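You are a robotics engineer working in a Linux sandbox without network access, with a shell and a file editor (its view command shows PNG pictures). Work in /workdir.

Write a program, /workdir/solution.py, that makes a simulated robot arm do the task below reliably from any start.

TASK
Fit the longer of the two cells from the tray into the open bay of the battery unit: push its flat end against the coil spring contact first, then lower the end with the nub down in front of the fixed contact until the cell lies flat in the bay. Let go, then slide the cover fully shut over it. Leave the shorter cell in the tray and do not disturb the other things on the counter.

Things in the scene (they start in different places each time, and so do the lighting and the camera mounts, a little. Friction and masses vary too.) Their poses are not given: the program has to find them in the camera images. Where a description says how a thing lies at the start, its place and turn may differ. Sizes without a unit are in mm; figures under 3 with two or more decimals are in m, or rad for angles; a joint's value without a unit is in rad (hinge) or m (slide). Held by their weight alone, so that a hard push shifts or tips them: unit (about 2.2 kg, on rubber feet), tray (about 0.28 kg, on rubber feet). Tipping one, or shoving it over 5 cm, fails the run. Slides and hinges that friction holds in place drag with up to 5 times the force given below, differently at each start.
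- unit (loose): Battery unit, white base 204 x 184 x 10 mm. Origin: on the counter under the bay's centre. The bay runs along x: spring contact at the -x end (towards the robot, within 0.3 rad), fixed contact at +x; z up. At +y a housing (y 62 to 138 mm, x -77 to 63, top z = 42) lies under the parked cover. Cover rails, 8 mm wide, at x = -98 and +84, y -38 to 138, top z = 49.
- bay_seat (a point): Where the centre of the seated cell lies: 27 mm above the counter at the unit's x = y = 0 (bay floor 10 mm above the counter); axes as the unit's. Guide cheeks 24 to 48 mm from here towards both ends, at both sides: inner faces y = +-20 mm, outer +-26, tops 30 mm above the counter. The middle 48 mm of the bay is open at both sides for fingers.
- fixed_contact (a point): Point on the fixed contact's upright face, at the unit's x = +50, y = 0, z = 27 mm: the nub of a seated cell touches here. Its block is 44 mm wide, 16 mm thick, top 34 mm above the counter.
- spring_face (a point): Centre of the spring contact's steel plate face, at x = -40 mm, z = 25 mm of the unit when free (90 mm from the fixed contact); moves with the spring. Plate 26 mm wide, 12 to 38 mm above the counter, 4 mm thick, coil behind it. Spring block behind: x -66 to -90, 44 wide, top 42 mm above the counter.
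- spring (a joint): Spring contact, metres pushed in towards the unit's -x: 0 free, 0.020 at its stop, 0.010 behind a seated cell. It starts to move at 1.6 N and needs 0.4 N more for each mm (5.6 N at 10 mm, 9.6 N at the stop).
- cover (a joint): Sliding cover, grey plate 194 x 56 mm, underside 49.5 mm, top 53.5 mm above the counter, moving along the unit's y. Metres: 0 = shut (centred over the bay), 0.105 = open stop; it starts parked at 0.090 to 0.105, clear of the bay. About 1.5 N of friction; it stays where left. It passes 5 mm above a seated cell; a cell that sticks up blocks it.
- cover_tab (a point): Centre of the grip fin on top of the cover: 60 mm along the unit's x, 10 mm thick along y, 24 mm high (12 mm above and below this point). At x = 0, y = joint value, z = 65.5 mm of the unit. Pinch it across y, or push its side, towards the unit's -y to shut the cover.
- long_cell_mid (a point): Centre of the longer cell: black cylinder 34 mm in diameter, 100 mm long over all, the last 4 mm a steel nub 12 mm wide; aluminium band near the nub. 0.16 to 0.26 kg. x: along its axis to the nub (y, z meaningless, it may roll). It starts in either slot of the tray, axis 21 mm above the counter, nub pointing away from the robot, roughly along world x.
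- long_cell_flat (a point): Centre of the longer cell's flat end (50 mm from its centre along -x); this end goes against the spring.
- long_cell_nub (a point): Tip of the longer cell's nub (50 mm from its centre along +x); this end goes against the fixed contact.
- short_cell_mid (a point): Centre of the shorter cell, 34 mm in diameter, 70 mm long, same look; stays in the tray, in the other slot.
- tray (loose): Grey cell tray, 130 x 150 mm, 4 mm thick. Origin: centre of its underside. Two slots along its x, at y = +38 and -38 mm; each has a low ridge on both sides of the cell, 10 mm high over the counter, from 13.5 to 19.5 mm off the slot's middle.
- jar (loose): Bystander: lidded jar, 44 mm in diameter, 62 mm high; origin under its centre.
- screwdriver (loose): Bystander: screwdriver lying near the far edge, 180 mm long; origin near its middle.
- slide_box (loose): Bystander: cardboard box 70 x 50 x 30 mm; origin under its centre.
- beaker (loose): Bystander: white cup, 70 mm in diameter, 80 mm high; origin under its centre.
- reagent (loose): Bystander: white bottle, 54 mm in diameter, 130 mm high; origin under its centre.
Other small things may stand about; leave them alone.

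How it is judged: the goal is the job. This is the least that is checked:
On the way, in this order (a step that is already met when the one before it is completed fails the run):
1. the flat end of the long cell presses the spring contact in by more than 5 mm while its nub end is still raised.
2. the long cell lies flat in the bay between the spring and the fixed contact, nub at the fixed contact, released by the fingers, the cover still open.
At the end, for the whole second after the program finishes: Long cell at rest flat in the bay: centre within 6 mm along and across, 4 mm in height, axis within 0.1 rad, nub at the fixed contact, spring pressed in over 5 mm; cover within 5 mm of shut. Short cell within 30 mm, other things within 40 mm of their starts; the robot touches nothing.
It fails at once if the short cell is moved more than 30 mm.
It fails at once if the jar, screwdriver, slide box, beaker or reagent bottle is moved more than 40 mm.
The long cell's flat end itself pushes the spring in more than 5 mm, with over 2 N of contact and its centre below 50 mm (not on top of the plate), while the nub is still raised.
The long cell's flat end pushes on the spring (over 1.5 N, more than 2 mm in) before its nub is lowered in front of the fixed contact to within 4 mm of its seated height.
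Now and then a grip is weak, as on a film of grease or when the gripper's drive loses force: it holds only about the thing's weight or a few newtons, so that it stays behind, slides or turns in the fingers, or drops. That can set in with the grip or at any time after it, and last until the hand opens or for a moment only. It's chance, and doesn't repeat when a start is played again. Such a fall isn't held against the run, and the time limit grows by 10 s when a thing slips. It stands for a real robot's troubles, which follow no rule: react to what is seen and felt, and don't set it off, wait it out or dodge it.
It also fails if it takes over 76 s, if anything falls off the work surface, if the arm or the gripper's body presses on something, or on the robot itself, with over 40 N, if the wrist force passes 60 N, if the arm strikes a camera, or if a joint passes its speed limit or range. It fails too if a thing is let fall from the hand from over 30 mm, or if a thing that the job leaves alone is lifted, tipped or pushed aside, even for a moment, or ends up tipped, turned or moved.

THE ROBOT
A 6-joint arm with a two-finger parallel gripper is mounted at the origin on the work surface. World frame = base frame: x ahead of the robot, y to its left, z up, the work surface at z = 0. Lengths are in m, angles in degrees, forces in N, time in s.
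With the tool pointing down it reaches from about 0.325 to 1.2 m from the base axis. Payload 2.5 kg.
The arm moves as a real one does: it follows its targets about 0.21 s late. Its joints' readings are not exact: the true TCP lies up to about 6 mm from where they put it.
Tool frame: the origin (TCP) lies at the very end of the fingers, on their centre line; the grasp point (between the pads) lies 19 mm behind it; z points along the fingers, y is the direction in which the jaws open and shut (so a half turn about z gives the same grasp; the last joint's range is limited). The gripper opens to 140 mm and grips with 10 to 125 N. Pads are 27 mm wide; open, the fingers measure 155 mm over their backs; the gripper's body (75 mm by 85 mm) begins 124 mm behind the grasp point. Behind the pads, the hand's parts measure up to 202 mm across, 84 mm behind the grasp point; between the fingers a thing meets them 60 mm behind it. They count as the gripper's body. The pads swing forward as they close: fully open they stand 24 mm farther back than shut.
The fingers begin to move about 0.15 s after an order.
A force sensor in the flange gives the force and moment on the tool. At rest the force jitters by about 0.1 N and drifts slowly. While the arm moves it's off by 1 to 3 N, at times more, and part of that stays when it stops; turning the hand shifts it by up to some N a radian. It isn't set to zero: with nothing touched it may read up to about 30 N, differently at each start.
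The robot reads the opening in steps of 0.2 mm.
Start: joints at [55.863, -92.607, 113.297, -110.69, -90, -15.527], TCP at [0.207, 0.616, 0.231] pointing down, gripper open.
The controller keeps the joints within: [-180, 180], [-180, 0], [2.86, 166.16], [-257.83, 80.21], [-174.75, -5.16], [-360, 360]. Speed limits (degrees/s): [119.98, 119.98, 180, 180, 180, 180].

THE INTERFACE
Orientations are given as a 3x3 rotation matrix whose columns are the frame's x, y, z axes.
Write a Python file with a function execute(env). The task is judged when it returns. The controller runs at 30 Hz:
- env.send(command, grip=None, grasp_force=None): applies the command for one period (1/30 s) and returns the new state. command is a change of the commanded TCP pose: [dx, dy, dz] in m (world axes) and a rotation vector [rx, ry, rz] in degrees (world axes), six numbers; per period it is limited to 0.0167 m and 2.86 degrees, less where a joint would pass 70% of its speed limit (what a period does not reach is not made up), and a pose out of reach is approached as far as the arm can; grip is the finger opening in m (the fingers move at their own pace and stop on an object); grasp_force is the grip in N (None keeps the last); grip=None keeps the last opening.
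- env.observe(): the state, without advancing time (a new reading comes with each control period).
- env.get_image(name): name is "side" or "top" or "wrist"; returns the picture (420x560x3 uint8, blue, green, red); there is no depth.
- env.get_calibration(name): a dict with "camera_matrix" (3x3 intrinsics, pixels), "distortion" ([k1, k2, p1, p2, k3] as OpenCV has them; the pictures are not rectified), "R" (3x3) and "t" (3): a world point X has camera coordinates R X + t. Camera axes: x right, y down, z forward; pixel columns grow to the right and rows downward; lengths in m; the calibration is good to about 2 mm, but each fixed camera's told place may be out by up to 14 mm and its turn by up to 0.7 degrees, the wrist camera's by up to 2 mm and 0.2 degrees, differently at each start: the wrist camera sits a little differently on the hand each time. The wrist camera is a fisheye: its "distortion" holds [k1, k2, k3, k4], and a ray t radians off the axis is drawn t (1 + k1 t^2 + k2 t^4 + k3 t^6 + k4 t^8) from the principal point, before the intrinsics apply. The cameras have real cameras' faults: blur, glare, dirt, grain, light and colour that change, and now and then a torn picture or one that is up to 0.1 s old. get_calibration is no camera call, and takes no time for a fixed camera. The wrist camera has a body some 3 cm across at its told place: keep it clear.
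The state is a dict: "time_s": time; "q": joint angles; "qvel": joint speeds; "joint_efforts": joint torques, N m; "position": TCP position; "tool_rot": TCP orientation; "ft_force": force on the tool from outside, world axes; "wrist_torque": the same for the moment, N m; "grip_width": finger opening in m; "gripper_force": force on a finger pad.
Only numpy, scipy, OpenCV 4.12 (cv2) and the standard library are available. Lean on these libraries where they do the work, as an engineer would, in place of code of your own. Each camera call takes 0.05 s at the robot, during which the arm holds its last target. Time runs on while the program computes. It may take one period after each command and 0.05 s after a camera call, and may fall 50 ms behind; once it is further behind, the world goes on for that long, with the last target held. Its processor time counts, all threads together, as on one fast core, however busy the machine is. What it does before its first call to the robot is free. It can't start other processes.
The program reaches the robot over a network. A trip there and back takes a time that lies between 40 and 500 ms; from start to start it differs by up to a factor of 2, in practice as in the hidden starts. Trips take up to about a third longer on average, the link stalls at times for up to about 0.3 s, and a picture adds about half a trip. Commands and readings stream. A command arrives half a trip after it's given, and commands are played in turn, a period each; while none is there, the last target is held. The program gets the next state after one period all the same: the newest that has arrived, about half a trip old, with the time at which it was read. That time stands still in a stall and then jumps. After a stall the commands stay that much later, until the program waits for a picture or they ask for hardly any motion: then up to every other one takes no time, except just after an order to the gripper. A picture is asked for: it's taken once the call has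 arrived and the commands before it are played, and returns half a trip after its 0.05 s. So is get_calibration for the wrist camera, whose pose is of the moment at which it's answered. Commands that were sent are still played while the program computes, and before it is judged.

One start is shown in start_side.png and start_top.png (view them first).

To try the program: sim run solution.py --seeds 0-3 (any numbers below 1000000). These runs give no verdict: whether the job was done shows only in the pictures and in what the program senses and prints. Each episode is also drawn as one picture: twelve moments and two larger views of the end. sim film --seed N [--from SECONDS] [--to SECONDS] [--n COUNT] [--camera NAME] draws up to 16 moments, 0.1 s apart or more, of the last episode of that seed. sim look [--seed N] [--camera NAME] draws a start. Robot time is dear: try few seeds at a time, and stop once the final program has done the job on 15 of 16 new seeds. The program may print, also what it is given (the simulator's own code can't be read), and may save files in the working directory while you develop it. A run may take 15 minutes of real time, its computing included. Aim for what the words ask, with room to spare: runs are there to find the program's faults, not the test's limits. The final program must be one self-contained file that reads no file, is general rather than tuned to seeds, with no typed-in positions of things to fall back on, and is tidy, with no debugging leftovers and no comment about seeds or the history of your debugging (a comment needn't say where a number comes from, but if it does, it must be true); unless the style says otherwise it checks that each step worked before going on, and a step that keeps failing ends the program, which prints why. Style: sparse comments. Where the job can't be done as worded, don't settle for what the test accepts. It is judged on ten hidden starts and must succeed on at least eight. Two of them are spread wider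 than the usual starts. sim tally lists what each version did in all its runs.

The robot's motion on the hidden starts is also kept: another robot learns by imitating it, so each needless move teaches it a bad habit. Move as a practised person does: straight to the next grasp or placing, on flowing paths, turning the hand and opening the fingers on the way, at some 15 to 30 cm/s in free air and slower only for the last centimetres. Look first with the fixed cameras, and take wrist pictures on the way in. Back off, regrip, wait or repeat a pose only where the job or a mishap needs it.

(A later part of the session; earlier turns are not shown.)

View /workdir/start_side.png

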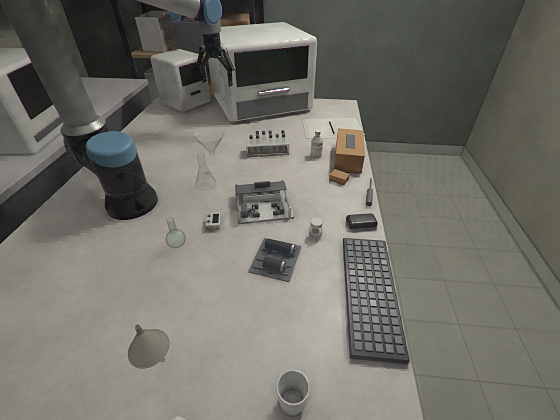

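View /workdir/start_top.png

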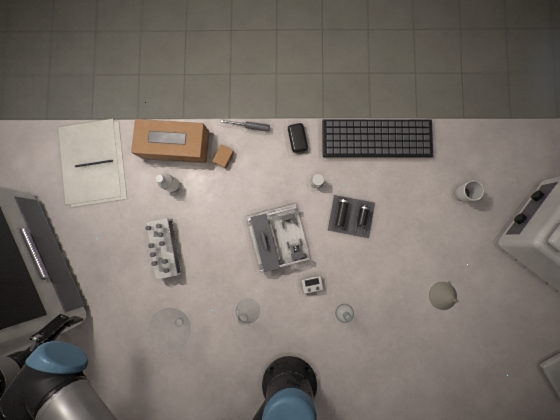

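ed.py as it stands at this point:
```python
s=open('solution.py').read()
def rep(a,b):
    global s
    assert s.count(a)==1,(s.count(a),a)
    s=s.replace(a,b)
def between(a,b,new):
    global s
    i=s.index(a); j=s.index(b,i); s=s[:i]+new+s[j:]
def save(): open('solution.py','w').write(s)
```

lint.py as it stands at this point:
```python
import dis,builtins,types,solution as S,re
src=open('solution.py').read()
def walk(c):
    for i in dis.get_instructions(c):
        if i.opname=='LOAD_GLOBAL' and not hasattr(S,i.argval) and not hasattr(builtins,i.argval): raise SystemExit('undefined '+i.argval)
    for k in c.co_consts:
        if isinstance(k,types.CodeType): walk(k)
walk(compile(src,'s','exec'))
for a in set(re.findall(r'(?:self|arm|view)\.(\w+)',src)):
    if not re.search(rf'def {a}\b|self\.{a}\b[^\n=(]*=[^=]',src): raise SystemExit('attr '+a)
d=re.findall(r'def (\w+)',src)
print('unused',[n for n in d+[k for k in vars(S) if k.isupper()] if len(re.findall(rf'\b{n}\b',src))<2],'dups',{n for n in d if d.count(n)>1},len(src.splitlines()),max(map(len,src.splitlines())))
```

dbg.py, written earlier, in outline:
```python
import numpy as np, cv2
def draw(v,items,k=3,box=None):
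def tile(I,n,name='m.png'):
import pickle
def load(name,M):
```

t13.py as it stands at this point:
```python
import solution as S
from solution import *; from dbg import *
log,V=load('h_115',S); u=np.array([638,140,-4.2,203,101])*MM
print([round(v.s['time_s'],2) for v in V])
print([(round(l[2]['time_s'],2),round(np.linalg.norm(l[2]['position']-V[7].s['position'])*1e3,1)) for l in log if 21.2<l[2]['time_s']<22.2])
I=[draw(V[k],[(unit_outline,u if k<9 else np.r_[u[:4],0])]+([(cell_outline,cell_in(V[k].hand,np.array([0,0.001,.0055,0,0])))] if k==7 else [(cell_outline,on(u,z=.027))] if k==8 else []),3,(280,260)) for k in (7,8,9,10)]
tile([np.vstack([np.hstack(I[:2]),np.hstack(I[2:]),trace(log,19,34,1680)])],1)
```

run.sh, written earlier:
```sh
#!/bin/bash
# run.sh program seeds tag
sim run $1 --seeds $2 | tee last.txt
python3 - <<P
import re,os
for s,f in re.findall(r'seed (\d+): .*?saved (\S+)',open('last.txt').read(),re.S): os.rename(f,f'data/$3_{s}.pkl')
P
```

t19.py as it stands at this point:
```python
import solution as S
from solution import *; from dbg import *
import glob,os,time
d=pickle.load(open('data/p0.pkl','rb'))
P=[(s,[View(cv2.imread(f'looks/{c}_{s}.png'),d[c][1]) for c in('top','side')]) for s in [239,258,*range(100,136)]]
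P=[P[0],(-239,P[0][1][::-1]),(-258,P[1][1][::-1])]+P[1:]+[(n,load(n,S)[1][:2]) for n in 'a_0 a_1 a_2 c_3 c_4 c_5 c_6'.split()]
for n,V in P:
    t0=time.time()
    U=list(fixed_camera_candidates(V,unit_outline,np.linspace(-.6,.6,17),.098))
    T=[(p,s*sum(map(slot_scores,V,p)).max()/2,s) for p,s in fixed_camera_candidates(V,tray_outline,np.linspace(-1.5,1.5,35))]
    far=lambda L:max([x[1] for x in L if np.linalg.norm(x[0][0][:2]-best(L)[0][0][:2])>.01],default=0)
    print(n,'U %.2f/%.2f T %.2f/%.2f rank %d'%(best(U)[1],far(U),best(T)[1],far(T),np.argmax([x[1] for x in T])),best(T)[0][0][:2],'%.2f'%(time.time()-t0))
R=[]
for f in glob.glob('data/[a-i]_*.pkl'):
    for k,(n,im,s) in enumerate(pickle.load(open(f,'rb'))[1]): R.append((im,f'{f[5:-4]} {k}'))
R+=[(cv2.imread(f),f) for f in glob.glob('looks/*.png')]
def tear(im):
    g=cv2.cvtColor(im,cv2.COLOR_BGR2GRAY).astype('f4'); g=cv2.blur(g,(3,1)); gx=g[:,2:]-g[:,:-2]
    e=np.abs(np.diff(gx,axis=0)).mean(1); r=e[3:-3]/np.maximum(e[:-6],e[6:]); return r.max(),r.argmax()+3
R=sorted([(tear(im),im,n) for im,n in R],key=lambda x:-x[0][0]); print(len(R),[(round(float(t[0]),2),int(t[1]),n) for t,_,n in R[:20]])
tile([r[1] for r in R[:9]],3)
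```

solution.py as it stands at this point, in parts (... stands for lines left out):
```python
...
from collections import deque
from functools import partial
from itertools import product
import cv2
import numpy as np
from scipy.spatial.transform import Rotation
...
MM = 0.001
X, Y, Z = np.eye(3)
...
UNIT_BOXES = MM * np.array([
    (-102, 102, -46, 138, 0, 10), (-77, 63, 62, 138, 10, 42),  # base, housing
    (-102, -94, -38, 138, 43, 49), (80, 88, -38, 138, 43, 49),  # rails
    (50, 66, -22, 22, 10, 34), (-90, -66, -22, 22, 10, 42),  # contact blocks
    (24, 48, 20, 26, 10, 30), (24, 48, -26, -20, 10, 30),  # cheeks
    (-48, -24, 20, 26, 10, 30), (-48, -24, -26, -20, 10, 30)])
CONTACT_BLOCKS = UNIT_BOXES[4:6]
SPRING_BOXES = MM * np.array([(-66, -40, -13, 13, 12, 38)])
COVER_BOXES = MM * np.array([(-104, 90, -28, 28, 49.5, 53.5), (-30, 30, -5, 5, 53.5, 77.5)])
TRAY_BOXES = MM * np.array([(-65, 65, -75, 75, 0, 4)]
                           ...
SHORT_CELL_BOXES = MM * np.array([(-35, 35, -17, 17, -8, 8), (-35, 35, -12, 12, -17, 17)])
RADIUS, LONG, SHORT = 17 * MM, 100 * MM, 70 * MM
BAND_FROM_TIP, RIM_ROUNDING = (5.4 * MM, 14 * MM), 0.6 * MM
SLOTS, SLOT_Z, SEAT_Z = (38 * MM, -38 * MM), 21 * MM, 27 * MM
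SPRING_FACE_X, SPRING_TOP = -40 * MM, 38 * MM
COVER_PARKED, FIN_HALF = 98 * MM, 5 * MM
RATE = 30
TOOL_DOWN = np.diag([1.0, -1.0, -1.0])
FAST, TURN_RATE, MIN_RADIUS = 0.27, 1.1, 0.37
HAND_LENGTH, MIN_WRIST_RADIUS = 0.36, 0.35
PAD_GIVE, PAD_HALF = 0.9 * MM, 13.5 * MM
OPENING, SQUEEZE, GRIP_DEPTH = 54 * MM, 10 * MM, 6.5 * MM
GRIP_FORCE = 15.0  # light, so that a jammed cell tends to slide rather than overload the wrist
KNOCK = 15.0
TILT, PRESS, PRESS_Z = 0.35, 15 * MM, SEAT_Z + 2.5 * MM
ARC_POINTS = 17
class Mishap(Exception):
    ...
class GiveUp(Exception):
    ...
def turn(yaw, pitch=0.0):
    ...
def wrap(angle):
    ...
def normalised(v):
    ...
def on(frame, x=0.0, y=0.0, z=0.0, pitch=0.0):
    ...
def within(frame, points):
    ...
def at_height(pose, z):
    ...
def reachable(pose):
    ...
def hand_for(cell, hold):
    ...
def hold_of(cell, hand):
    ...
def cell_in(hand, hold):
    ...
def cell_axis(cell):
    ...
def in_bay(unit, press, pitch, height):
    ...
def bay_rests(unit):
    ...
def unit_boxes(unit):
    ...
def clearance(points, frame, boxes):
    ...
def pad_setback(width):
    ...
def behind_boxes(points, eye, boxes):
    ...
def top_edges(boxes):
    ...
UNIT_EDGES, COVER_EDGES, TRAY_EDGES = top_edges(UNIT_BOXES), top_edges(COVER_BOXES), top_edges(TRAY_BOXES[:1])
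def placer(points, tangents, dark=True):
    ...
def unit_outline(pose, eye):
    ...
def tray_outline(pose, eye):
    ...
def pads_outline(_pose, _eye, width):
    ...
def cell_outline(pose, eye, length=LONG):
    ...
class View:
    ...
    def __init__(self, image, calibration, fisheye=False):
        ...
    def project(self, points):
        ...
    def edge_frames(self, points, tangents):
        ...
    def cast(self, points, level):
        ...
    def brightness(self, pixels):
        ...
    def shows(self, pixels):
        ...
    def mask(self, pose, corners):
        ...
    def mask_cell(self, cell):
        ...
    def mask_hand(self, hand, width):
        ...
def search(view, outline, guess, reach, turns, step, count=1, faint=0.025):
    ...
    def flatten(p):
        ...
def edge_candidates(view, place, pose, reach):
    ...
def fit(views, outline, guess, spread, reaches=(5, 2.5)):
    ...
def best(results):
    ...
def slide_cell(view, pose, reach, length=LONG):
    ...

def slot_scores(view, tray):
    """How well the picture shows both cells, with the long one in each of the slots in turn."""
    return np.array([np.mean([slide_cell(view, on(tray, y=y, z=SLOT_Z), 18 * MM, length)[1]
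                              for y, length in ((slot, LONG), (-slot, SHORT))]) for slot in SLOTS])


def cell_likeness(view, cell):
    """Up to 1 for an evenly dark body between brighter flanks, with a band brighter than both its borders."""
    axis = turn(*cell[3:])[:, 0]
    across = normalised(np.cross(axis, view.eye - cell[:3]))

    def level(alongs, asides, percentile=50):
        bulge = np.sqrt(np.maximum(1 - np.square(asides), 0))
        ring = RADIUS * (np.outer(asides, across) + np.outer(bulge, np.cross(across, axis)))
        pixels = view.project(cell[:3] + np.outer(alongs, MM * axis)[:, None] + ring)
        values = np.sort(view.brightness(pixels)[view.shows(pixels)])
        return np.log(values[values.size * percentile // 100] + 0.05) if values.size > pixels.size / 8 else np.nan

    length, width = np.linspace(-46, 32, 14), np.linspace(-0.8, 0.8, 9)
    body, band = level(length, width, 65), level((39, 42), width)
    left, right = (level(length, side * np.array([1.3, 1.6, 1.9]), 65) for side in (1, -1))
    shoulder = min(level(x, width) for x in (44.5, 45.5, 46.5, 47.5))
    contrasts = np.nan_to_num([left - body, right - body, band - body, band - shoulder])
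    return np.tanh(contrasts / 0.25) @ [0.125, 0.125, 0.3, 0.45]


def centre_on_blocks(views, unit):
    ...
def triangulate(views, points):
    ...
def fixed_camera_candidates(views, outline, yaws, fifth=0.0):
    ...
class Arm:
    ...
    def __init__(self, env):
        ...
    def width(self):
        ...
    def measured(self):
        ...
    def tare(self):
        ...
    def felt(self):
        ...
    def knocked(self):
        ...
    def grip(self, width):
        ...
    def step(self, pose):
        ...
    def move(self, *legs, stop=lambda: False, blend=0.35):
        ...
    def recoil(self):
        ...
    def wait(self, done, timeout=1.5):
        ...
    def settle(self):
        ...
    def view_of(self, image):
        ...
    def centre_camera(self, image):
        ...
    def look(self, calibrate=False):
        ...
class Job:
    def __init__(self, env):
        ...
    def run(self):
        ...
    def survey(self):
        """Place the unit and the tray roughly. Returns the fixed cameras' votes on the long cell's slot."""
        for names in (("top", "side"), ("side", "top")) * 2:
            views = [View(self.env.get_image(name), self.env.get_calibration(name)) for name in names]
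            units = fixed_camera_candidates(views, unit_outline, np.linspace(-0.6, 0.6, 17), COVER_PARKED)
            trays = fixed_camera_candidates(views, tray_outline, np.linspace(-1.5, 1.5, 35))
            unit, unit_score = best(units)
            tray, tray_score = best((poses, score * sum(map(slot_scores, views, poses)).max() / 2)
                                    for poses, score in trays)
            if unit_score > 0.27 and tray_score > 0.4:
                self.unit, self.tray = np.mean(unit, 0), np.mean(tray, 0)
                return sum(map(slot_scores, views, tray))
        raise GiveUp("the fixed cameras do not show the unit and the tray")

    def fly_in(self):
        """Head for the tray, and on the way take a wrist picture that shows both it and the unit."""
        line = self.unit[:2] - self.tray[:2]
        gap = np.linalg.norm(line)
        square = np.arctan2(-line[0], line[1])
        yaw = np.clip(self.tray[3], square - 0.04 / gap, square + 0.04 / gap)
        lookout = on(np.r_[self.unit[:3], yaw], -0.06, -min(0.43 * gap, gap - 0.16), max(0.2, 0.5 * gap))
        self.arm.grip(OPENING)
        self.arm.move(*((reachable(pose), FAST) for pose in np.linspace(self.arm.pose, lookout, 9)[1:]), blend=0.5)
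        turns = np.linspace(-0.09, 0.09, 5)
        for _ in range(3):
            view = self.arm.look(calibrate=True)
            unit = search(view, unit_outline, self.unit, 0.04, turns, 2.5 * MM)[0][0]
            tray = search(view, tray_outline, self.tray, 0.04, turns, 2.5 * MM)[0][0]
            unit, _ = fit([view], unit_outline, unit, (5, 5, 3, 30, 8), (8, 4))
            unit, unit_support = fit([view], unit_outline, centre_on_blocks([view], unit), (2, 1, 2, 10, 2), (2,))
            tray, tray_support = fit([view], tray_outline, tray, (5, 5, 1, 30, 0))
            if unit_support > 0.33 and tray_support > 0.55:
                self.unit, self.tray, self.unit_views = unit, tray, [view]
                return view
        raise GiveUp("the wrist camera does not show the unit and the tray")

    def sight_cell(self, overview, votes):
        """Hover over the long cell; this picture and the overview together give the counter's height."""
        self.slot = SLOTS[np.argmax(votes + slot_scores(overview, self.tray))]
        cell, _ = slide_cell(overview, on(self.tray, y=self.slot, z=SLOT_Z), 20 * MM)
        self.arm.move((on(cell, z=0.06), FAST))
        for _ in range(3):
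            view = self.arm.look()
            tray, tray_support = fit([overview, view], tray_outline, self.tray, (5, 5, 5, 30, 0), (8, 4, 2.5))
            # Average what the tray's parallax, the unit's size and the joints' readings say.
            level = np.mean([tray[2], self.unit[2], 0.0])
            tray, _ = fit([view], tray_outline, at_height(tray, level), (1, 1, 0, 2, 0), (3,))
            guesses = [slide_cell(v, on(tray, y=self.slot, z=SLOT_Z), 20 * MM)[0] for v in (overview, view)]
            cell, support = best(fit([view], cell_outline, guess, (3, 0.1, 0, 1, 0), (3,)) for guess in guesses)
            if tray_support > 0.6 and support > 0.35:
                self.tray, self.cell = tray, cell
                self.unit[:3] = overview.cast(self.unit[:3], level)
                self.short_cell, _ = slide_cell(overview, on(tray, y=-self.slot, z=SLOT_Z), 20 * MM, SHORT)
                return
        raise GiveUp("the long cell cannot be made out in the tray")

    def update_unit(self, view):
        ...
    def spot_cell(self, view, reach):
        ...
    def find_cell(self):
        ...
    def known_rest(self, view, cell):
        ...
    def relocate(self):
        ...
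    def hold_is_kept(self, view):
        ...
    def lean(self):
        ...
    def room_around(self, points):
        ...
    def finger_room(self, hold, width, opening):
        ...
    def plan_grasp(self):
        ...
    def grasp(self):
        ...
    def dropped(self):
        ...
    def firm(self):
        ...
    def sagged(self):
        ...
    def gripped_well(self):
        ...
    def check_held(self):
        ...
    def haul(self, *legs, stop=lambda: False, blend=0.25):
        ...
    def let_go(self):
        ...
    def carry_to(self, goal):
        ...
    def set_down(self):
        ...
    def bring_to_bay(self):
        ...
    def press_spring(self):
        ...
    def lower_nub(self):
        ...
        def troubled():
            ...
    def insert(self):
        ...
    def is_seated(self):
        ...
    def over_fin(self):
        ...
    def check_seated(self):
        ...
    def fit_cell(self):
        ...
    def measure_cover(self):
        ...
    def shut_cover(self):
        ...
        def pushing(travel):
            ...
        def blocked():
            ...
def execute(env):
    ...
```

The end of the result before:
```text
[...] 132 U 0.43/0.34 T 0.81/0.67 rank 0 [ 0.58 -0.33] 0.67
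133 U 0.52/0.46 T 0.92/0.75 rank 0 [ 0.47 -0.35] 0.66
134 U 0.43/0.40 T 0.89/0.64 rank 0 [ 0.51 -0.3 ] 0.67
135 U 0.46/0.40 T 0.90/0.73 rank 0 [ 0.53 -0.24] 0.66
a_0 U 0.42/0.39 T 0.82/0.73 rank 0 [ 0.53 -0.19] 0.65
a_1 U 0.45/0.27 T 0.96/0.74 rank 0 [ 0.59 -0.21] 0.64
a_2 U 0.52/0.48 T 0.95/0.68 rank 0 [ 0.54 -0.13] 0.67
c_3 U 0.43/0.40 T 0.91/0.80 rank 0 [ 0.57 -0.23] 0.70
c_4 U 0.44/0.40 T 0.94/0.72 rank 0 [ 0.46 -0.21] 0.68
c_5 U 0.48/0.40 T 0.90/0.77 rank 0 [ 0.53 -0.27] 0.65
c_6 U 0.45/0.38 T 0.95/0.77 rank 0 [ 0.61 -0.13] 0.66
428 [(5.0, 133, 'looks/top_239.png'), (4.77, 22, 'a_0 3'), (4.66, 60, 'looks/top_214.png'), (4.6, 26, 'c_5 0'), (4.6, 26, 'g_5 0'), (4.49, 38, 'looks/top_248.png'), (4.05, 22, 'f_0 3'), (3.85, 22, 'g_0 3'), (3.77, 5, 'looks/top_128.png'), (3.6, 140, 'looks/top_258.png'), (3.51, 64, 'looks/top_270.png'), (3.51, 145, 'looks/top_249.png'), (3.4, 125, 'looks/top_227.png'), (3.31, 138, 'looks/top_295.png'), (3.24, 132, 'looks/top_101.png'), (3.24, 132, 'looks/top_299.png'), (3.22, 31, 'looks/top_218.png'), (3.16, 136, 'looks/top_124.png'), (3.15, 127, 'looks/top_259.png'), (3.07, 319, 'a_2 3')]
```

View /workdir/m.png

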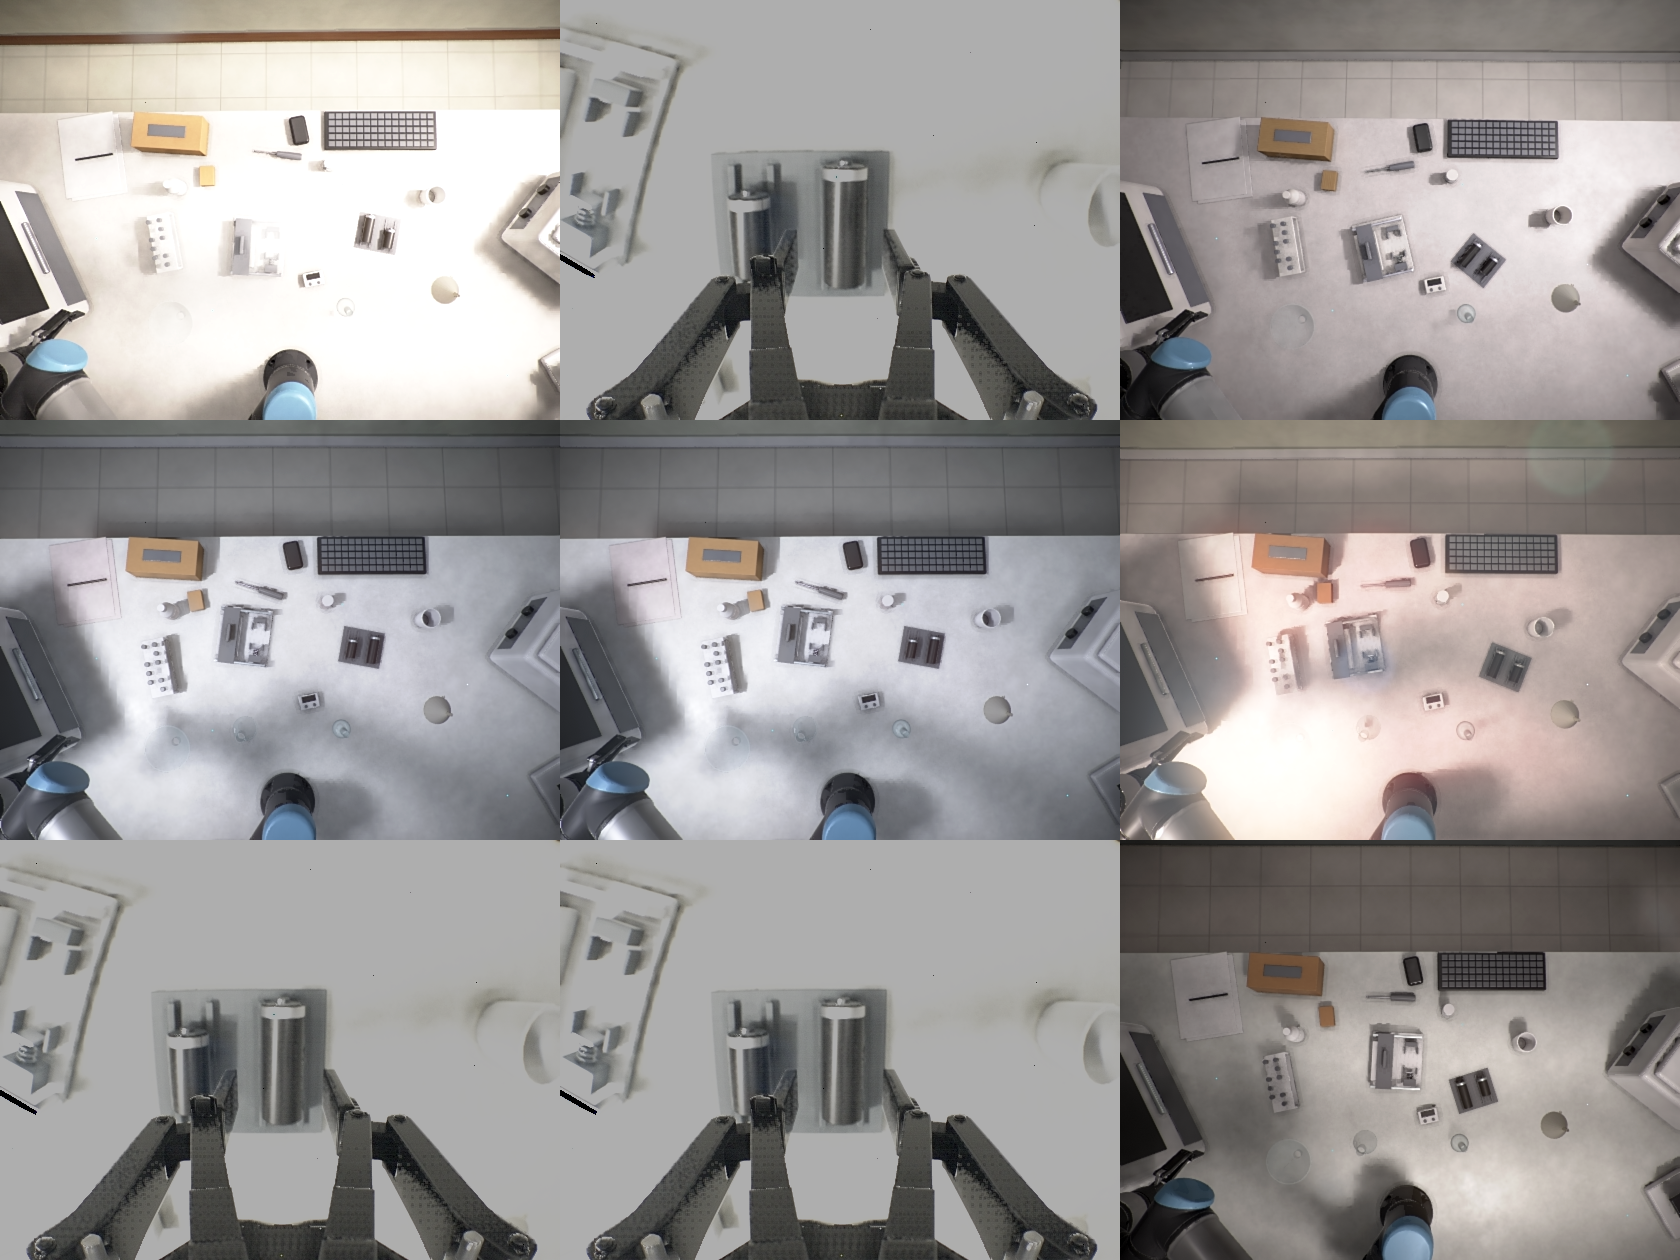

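```bash
cd /workdir; sed -i '/^R=\[\]/,$d; s/>.01\],default/>.06],default/' t19.py; python3 t19.py | awk '{print $1,$3,$5}' | paste - - - -
```

```text
239 0.35/0.20 0.83/0.66	-239 0.34/0.23 0.81/0.67	-258 0.37/0.23 0.92/0.64	258 0.36/0.20 0.92/0.64
100 0.44/0.21 0.89/0.72	101 0.48/0.00 0.92/0.69	102 0.44/0.27 0.94/0.74	103 0.40/0.26 0.95/0.73
104 0.41/0.28 0.97/0.77	105 0.43/0.28 0.84/0.72	106 0.48/0.26 0.92/0.73	107 0.48/0.23 0.97/0.64
108 0.45/0.24 0.94/0.74	109 0.46/0.24 0.93/0.68	110 0.48/0.41 0.91/0.64	111 0.44/0.26 0.96/0.73
112 0.43/0.34 0.83/0.73	113 0.47/0.23 0.92/0.70	114 0.46/0.23 0.94/0.71	115 0.43/0.24 0.88/0.74
116 0.46/0.23 0.88/0.70	117 0.46/0.25 0.92/0.73	118 0.43/0.24 0.91/0.68	119 0.43/0.00 0.94/0.69
120 0.43/0.26 0.96/0.77	121 0.47/0.00 0.96/0.72	122 0.45/0.28 0.93/0.75	123 0.39/0.26 0.75/0.68
124 0.50/0.30 0.94/0.70	125 0.44/0.22 0.83/0.74	126 0.44/0.23 0.92/0.72	127 0.43/0.23 0.79/0.71
128 0.47/0.23 0.94/0.68	129 0.43/0.00 0.87/0.69	130 0.46/0.00 0.92/0.69	131 0.45/0.00 0.96/0.74
132 0.43/0.23 0.81/0.67	133 0.52/0.00 0.92/0.75	134 0.43/0.30 0.89/0.64	135 0.46/0.29 0.90/0.73
a_0 0.42/0.25 0.82/0.73	a_1 0.45/0.25 0.96/0.74	a_2 0.52/0.00 0.95/0.68	c_3 0.43/0.23 0.91/0.80
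c_4 0.44/0.31 0.94/0.72	c_5 0.48/0.23 0.90/0.77	c_6 0.45/0.24 0.95/0.77
```

```bash
cd /workdir; python3 - <<'E'
from ed import *
rep('''def cell_likeness(''','''def tray_likeness(view, tray):
    """High where a dark rectangle holds two cells and is plain between them."""
    middle = np.dstack(np.meshgrid(np.linspace(-52, 52, 27) * MM, np.linspace(-10, 10, 5) * MM, 4 * MM))
    strip = np.log(view.brightness(view.project(middle @ turn(tray[3]).T + tray[:3])) + 0.05)
    return slot_scores(view, tray).max() - 4 * np.abs(np.diff(strip)).mean()


def cell_likeness(''')
rep('''score * sum(map(slot_scores, views, poses)).max() / 2)
                                    for poses, score in trays)''','''score * sum(map(tray_likeness, views, poses)) / 2) for poses, score in trays)''')
rep('unit_score > 0.27 and tray_score > 0.4','unit_score > 0.29 and tray_score > 0.35')
rep('unit_support > 0.33 and tray_support > 0.55','unit_support > 0.25 and tray_support > 0.5')
rep('tray_support > 0.6 and support > 0.35','tray_support > 0.5 and support > 0.35')
save()
E
sed -i 's/sum(map(slot_scores,V,p)).max()/sum(map(tray_likeness,V,p))/' t19.py; python3 t19.py | awk '{print $1,$5}' | paste - - - - - -
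python3 lint.py && cat solution.py trace.py rec.py | sed 's/^HAND_LENGTH, MIN_WRIST_RADIUS = .*/HAND_LENGTH, MIN_WRIST_RADIUS = 0.36, 0.42/' > lean.py && ./run.sh lean.py 293 j;  cat solution.py trace.py rec.py > dev.py && ./run.sh dev.py 222,239,246,258 j
```

```text
239 0.76/0.38	-239 0.74/0.39	-258 0.78/0.20	258 0.78/0.29	100 0.76/0.18	101 0.84/0.41
102 0.89/0.43	103 0.79/0.36	104 0.91/0.37	105 0.76/0.35	106 0.77/0.32	107 0.86/0.14
108 0.84/0.33	109 0.88/0.39	110 0.84/0.40	111 0.87/0.22	112 0.75/0.27	113 0.89/0.39
114 0.81/0.23	115 0.80/0.29	116 0.74/0.22	117 0.85/0.45	118 0.79/0.40	119 0.90/0.40
120 0.87/0.23	121 0.83/0.18	122 0.71/0.22	123 0.67/0.30	124 0.84/0.41	125 0.69/0.24
126 0.84/0.22	127 0.73/0.28	128 0.86/0.38	129 0.77/0.41	130 0.75/0.32	131 0.88/0.42
132 0.69/0.33	133 0.74/0.24	134 0.82/0.37	135 0.72/0.32	a_0 0.66/0.28	a_1 0.85/0.18
a_2 0.72/0.27	c_3 0.75/0.27	c_4 0.82/0.34	c_5 0.73/0.23	c_6 0.78/0.39	
unused ['execute'] dups {'__init__'} 960 124
seed 293: ran (26.4 s, 1.05 s of it while the program computed)
  peaks (forces smoothed over 0.04 s; joint_speed as a share of its limit): {'wrist_N': 7.21, 'joint_speed': 0.37}
  printed:
      > survey 0.1 [1964.1 1387.1] 
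      > plan_grasp 7.3 [  0.    0.    4.6   0.  200.   34.   54. ] 
    At 10.2 s: the cell slipped out of the fingers.
      > spot_cell 11.4 [ 478.5 -268.1   13.7   47.7  -31.4] 
      relocated [ 479.7 -267.6   18.4   52.4   -0. ] in unit [  72.  -316.6   21.   215.    -0. ] in tray [ 3.4 37.8 21.   7.5  0. ]
      > plan_grasp 11.4 [  0.    0.    4.6   0.  200.   34.   54. ] 
      > hold_is_kept 16.1 True [ -0.7  -0.1   4.2   0.  200. ]
      update_unit unit [ 458.7   56.2   -2.6 -160.9   92.5] d [-1.2 -0.4 -0.   1.6 -0.6] 0.67
      update_unit unit [ 458.7   56.4   -2.6 -161.    92.3] d [-0.1 -0.3 -0.  -0.1  0.3] 0.66
      > press_spring 17.7 True 
      > lower_nub 19.5 True 
      check_seated cell [ 458.8   56.4   24.4 -161.2    0. ] d [ 0.  -0.  -0.  -0.1  0. ] 0.85
      check_seated cell [ 462.6   55.9   30.9 -160.5  130. ] d [-0.1  0.1 -0.   0.6 -0. ] 0.45
      check_seated cell [ 468.    54.6   38.2 -161.3  280. ] d [-1.8 -0.1  0.  -0.2  0. ] 0.39
      measure_cover unit [ 458.6   55.6   -2.6 -156.5    0.4] d [-0.1 -0.8 -0.   4.5  0.4] 0.66
    Done: the long cell is seated and the cover is shut.
    saved data/r_25811.pkl
seed 293 drawn, picture: /workdir/pics/film_36_293.png
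1 run
seed 222: ran (22.33 s, 0.85 s of it while the program computed)
  peaks (forces smoothed over 0.04 s; joint_speed as a share of its limit): {'wrist_N': 10.15, 'joint_speed': 0.37}
  printed:
      > survey 0.1 [1894.2 1454.4] 
      > plan_grasp 7.6 [ 0.   0.   6.2  0.  31.5 34.  54. ] 
      > hold_is_kept 12.3 True [ 0.   0.1  6.3  0.  31.5]
      update_unit unit [422.  193.1  -3.3 216.1  93.3] d [-0.4 -0.5 -0.8 -4.8 -1.4] 0.71
      update_unit unit [421.  192.3  -2.6 216.1  93.2] d [-0.8 -1.8 -0.   0.   0.9] 0.65
      > press_spring 13.9 True 
      > lower_nub 15.6 True 
      check_seated cell [419.7 192.5  24.4 216.2  -0. ] d [-1.3  0.1 -0.   0.1 -0. ] 0.76
      check_seated cell [423.5 193.2  30.9 216.4 130. ] d [-1.4  0.1 -0.   0.3 -0. ] 0.53
      check_seated cell [429.2 194.8  38.2 216.3 280. ] d [-2.8  0.1 -0.   0.2 -0. ] 0.39
      measure_cover unit [420.6 191.7  -2.6 218.6   0.4] d [-0.4 -0.7 -0.   2.5  0.4] 0.71
    Done: the long cell is seated and the cover is shut.
    saved data/r_43458.pkl
seed 239: ran (21.49 s, 0.8 s of it while the program computed)
  peaks (forces smoothed over 0.04 s; joint_speed as a share of its limit): {'wrist_N': 7.16, 'joint_speed': 0.37}
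  printed:
      > survey 0.1 [1894.9 1228.1] 
      > plan_grasp 7.2 [ 0.   0.   6.1  0.  44.4 34.  54. ] 
      > hold_is_kept 11.5 True [-0.5 -0.1  6.   0.  44.4]
      update_unit unit [454.9  66.6  -4.3 -53.3 100.9] d [-0.3  0.4 -2.   0.2 -1.1] 0.74
      update_unit unit [454.2  65.8  -2.3 -52.  100.3] d [-0.6 -0.8 -0.   1.2 -0.6] 0.75
      > press_spring 13.0 True 
      > lower_nub 14.7 True 
      check_seated cell [454.6  65.9  24.7 -51.9  -0. ] d [ 0.3  0.  -0.   0.1 -0. ] 0.68
      check_seated cell [458.6  65.6  31.2 -51.5 130. ] d [ 0.3 -0.1  0.   0.5 -0. ] 0.46
      check_seated cell [464.   65.3  38.5 -51.7 280. ] d [-1.4 -0.   0.   0.3 -0. ] 0.42
      measure_cover unit [454.3  65.4  -2.3 -51.2   0.4] d [ 0.1 -0.4 -0.   0.9  0.4] 0.70
    Done: the long cell is seated and the cover is shut.
    saved data/r_08059.pkl
seed 246: ran (20.4 s, 0.74 s of it while the program computed)
  peaks (forces smoothed over 0.04 s; joint_speed as a share of its limit): {'wrist_N': 9.24, 'joint_speed': 0.43}
  printed:
      > survey 0.1 [1953.3 1583. ] 
      > plan_grasp 6.7 [ 0.   0.   6.5  0.   0.  34.  54. ] 
      > hold_is_kept 10.7 True [-1.5 -0.2  5.6  0.   0. ]
      update_unit unit [554.   33.   -4.9 132.4  90.6] d [ 0.3  0.2 -1.8  1.  -0.3] 0.79
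      update_unit unit [554.1  32.8  -3.1 132.5  90.1] d [ 0.1 -0.7 -0.   0.1 -0. ] 0.78
      > press_spring 12.2 True 
      > lower_nub 13.9 True 
      check_seated cell [553.   32.7  23.9 132.4   0. ] d [-1.1 -0.  -0.  -0.1  0. ] 0.83
      check_seated cell [556.7  33.3  30.4 132.9 130. ] d [-1.3  0.1 -0.   0.4 -0. ] 0.54
      check_seated cell [562.3  34.2  37.7 132.4 280. ] d [-2.9 -0.   0.  -0.   0. ] 0.38
      measure_cover unit [553.3  32.9  -3.1 132.2  -0.4] d [-0.7  0.1 -0.  -0.3 -0.4] 0.62
    Done: the long cell is seated and the cover is shut.
    saved data/r_83751.pkl
seed 258: ran (24.03 s, 1.02 s of it while the program computed)
  peaks (forces smoothed over 0.04 s; joint_speed as a share of its limit): {'wrist_N': 11.53, 'joint_speed': 0.33}
  printed:
      > survey 0.1 [1940.  1502.3] 
      > plan_grasp 7.3 [ 0.   0.   6.5  0.   0.  34.  54. ] 
      > hold_is_kept 11.6 True [-0.4 -0.2  6.   0.   0. ]
      update_unit unit [ 566.    97.5   -5.1 -235.3   96. ] d [-0.5  0.8 -2.5 -1.9 -1.6] 0.62
      update_unit unit [ 565.3   97.    -2.6 -233.6   95.2] d [-0.6  0.1 -0.   1.8 -1.3] 0.56
      > press_spring 13.1 True 
      > lower_nub 14.8 True 
      check_seated cell [ 565.4   97.    24.4 -233.8    0. ] d [ 0.1 -0.  -0.  -0.3  0. ] 0.74
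      check_seated cell [ 569.    96.1   30.9 -233.3  130. ] d [-0.2  0.  -0.   0.3 -0. ] 0.49
      check_seated cell [ 574.5   94.6   38.2 -233.4  280. ] d [-1.7  0.1 -0.   0.2  0. ] 0.33
      measure_cover unit [ 564.9   94.5   -2.6 -234.1    3.2] d [-0.3 -2.5 -0.  -0.5  3.2] 0.74
    The cover is still 3 mm open.
      measure_cover unit [ 564.9   94.5   -2.6 -234.1    0.8] d [-0.  -0.  -0.   0.1  0.8] 0.72
    Done: the long cell is seated and the cover is shut.
    saved data/r_38038.pkl
seed 222 drawn, picture: /workdir/pics/film_40_222.png
seed 239 drawn, picture: /workdir/pics/film_40_239.png
seed 246 drawn, picture: /workdir/pics/film_40_246.png
seed 258 drawn, picture: /workdir/pics/film_40_258.png
4 run
```

```bash
cd /workdir; sed -i 's/tray_score > 0.35/tray_score > 0.48/' solution.py; cat > t13.py <<'E'
import solution as S
from solution import *; from dbg import *
log,V=load('j_258',S); u=np.array([565.3,97,-2.6,-233.6,95.2])*MM
I=[draw(V[k],[(unit_outline,u if k<6 else np.r_[u[:4],0])],3,(280,260)) for k in (2,4,5,6)]
tile([np.vstack([np.hstack(I[:2]),np.hstack(I[2:]),trace(load('j_293',S)[0],8,21,1680)])],1)
for vs in ([2],[4],[5],[2,4,4]): print(vs,within(u,centre_on_blocks([V[k] for k in vs],u)[:3])*1e3)
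E
python3 t13.py
```

View /workdir/m.png

```text
[2] [0. 0. 0.]
[4] [ 0.  -2.5  0. ]
[5] [ 0.  -3.5  0. ]
[2, 4, 4] [ 0.  -0.5  0. ]
```

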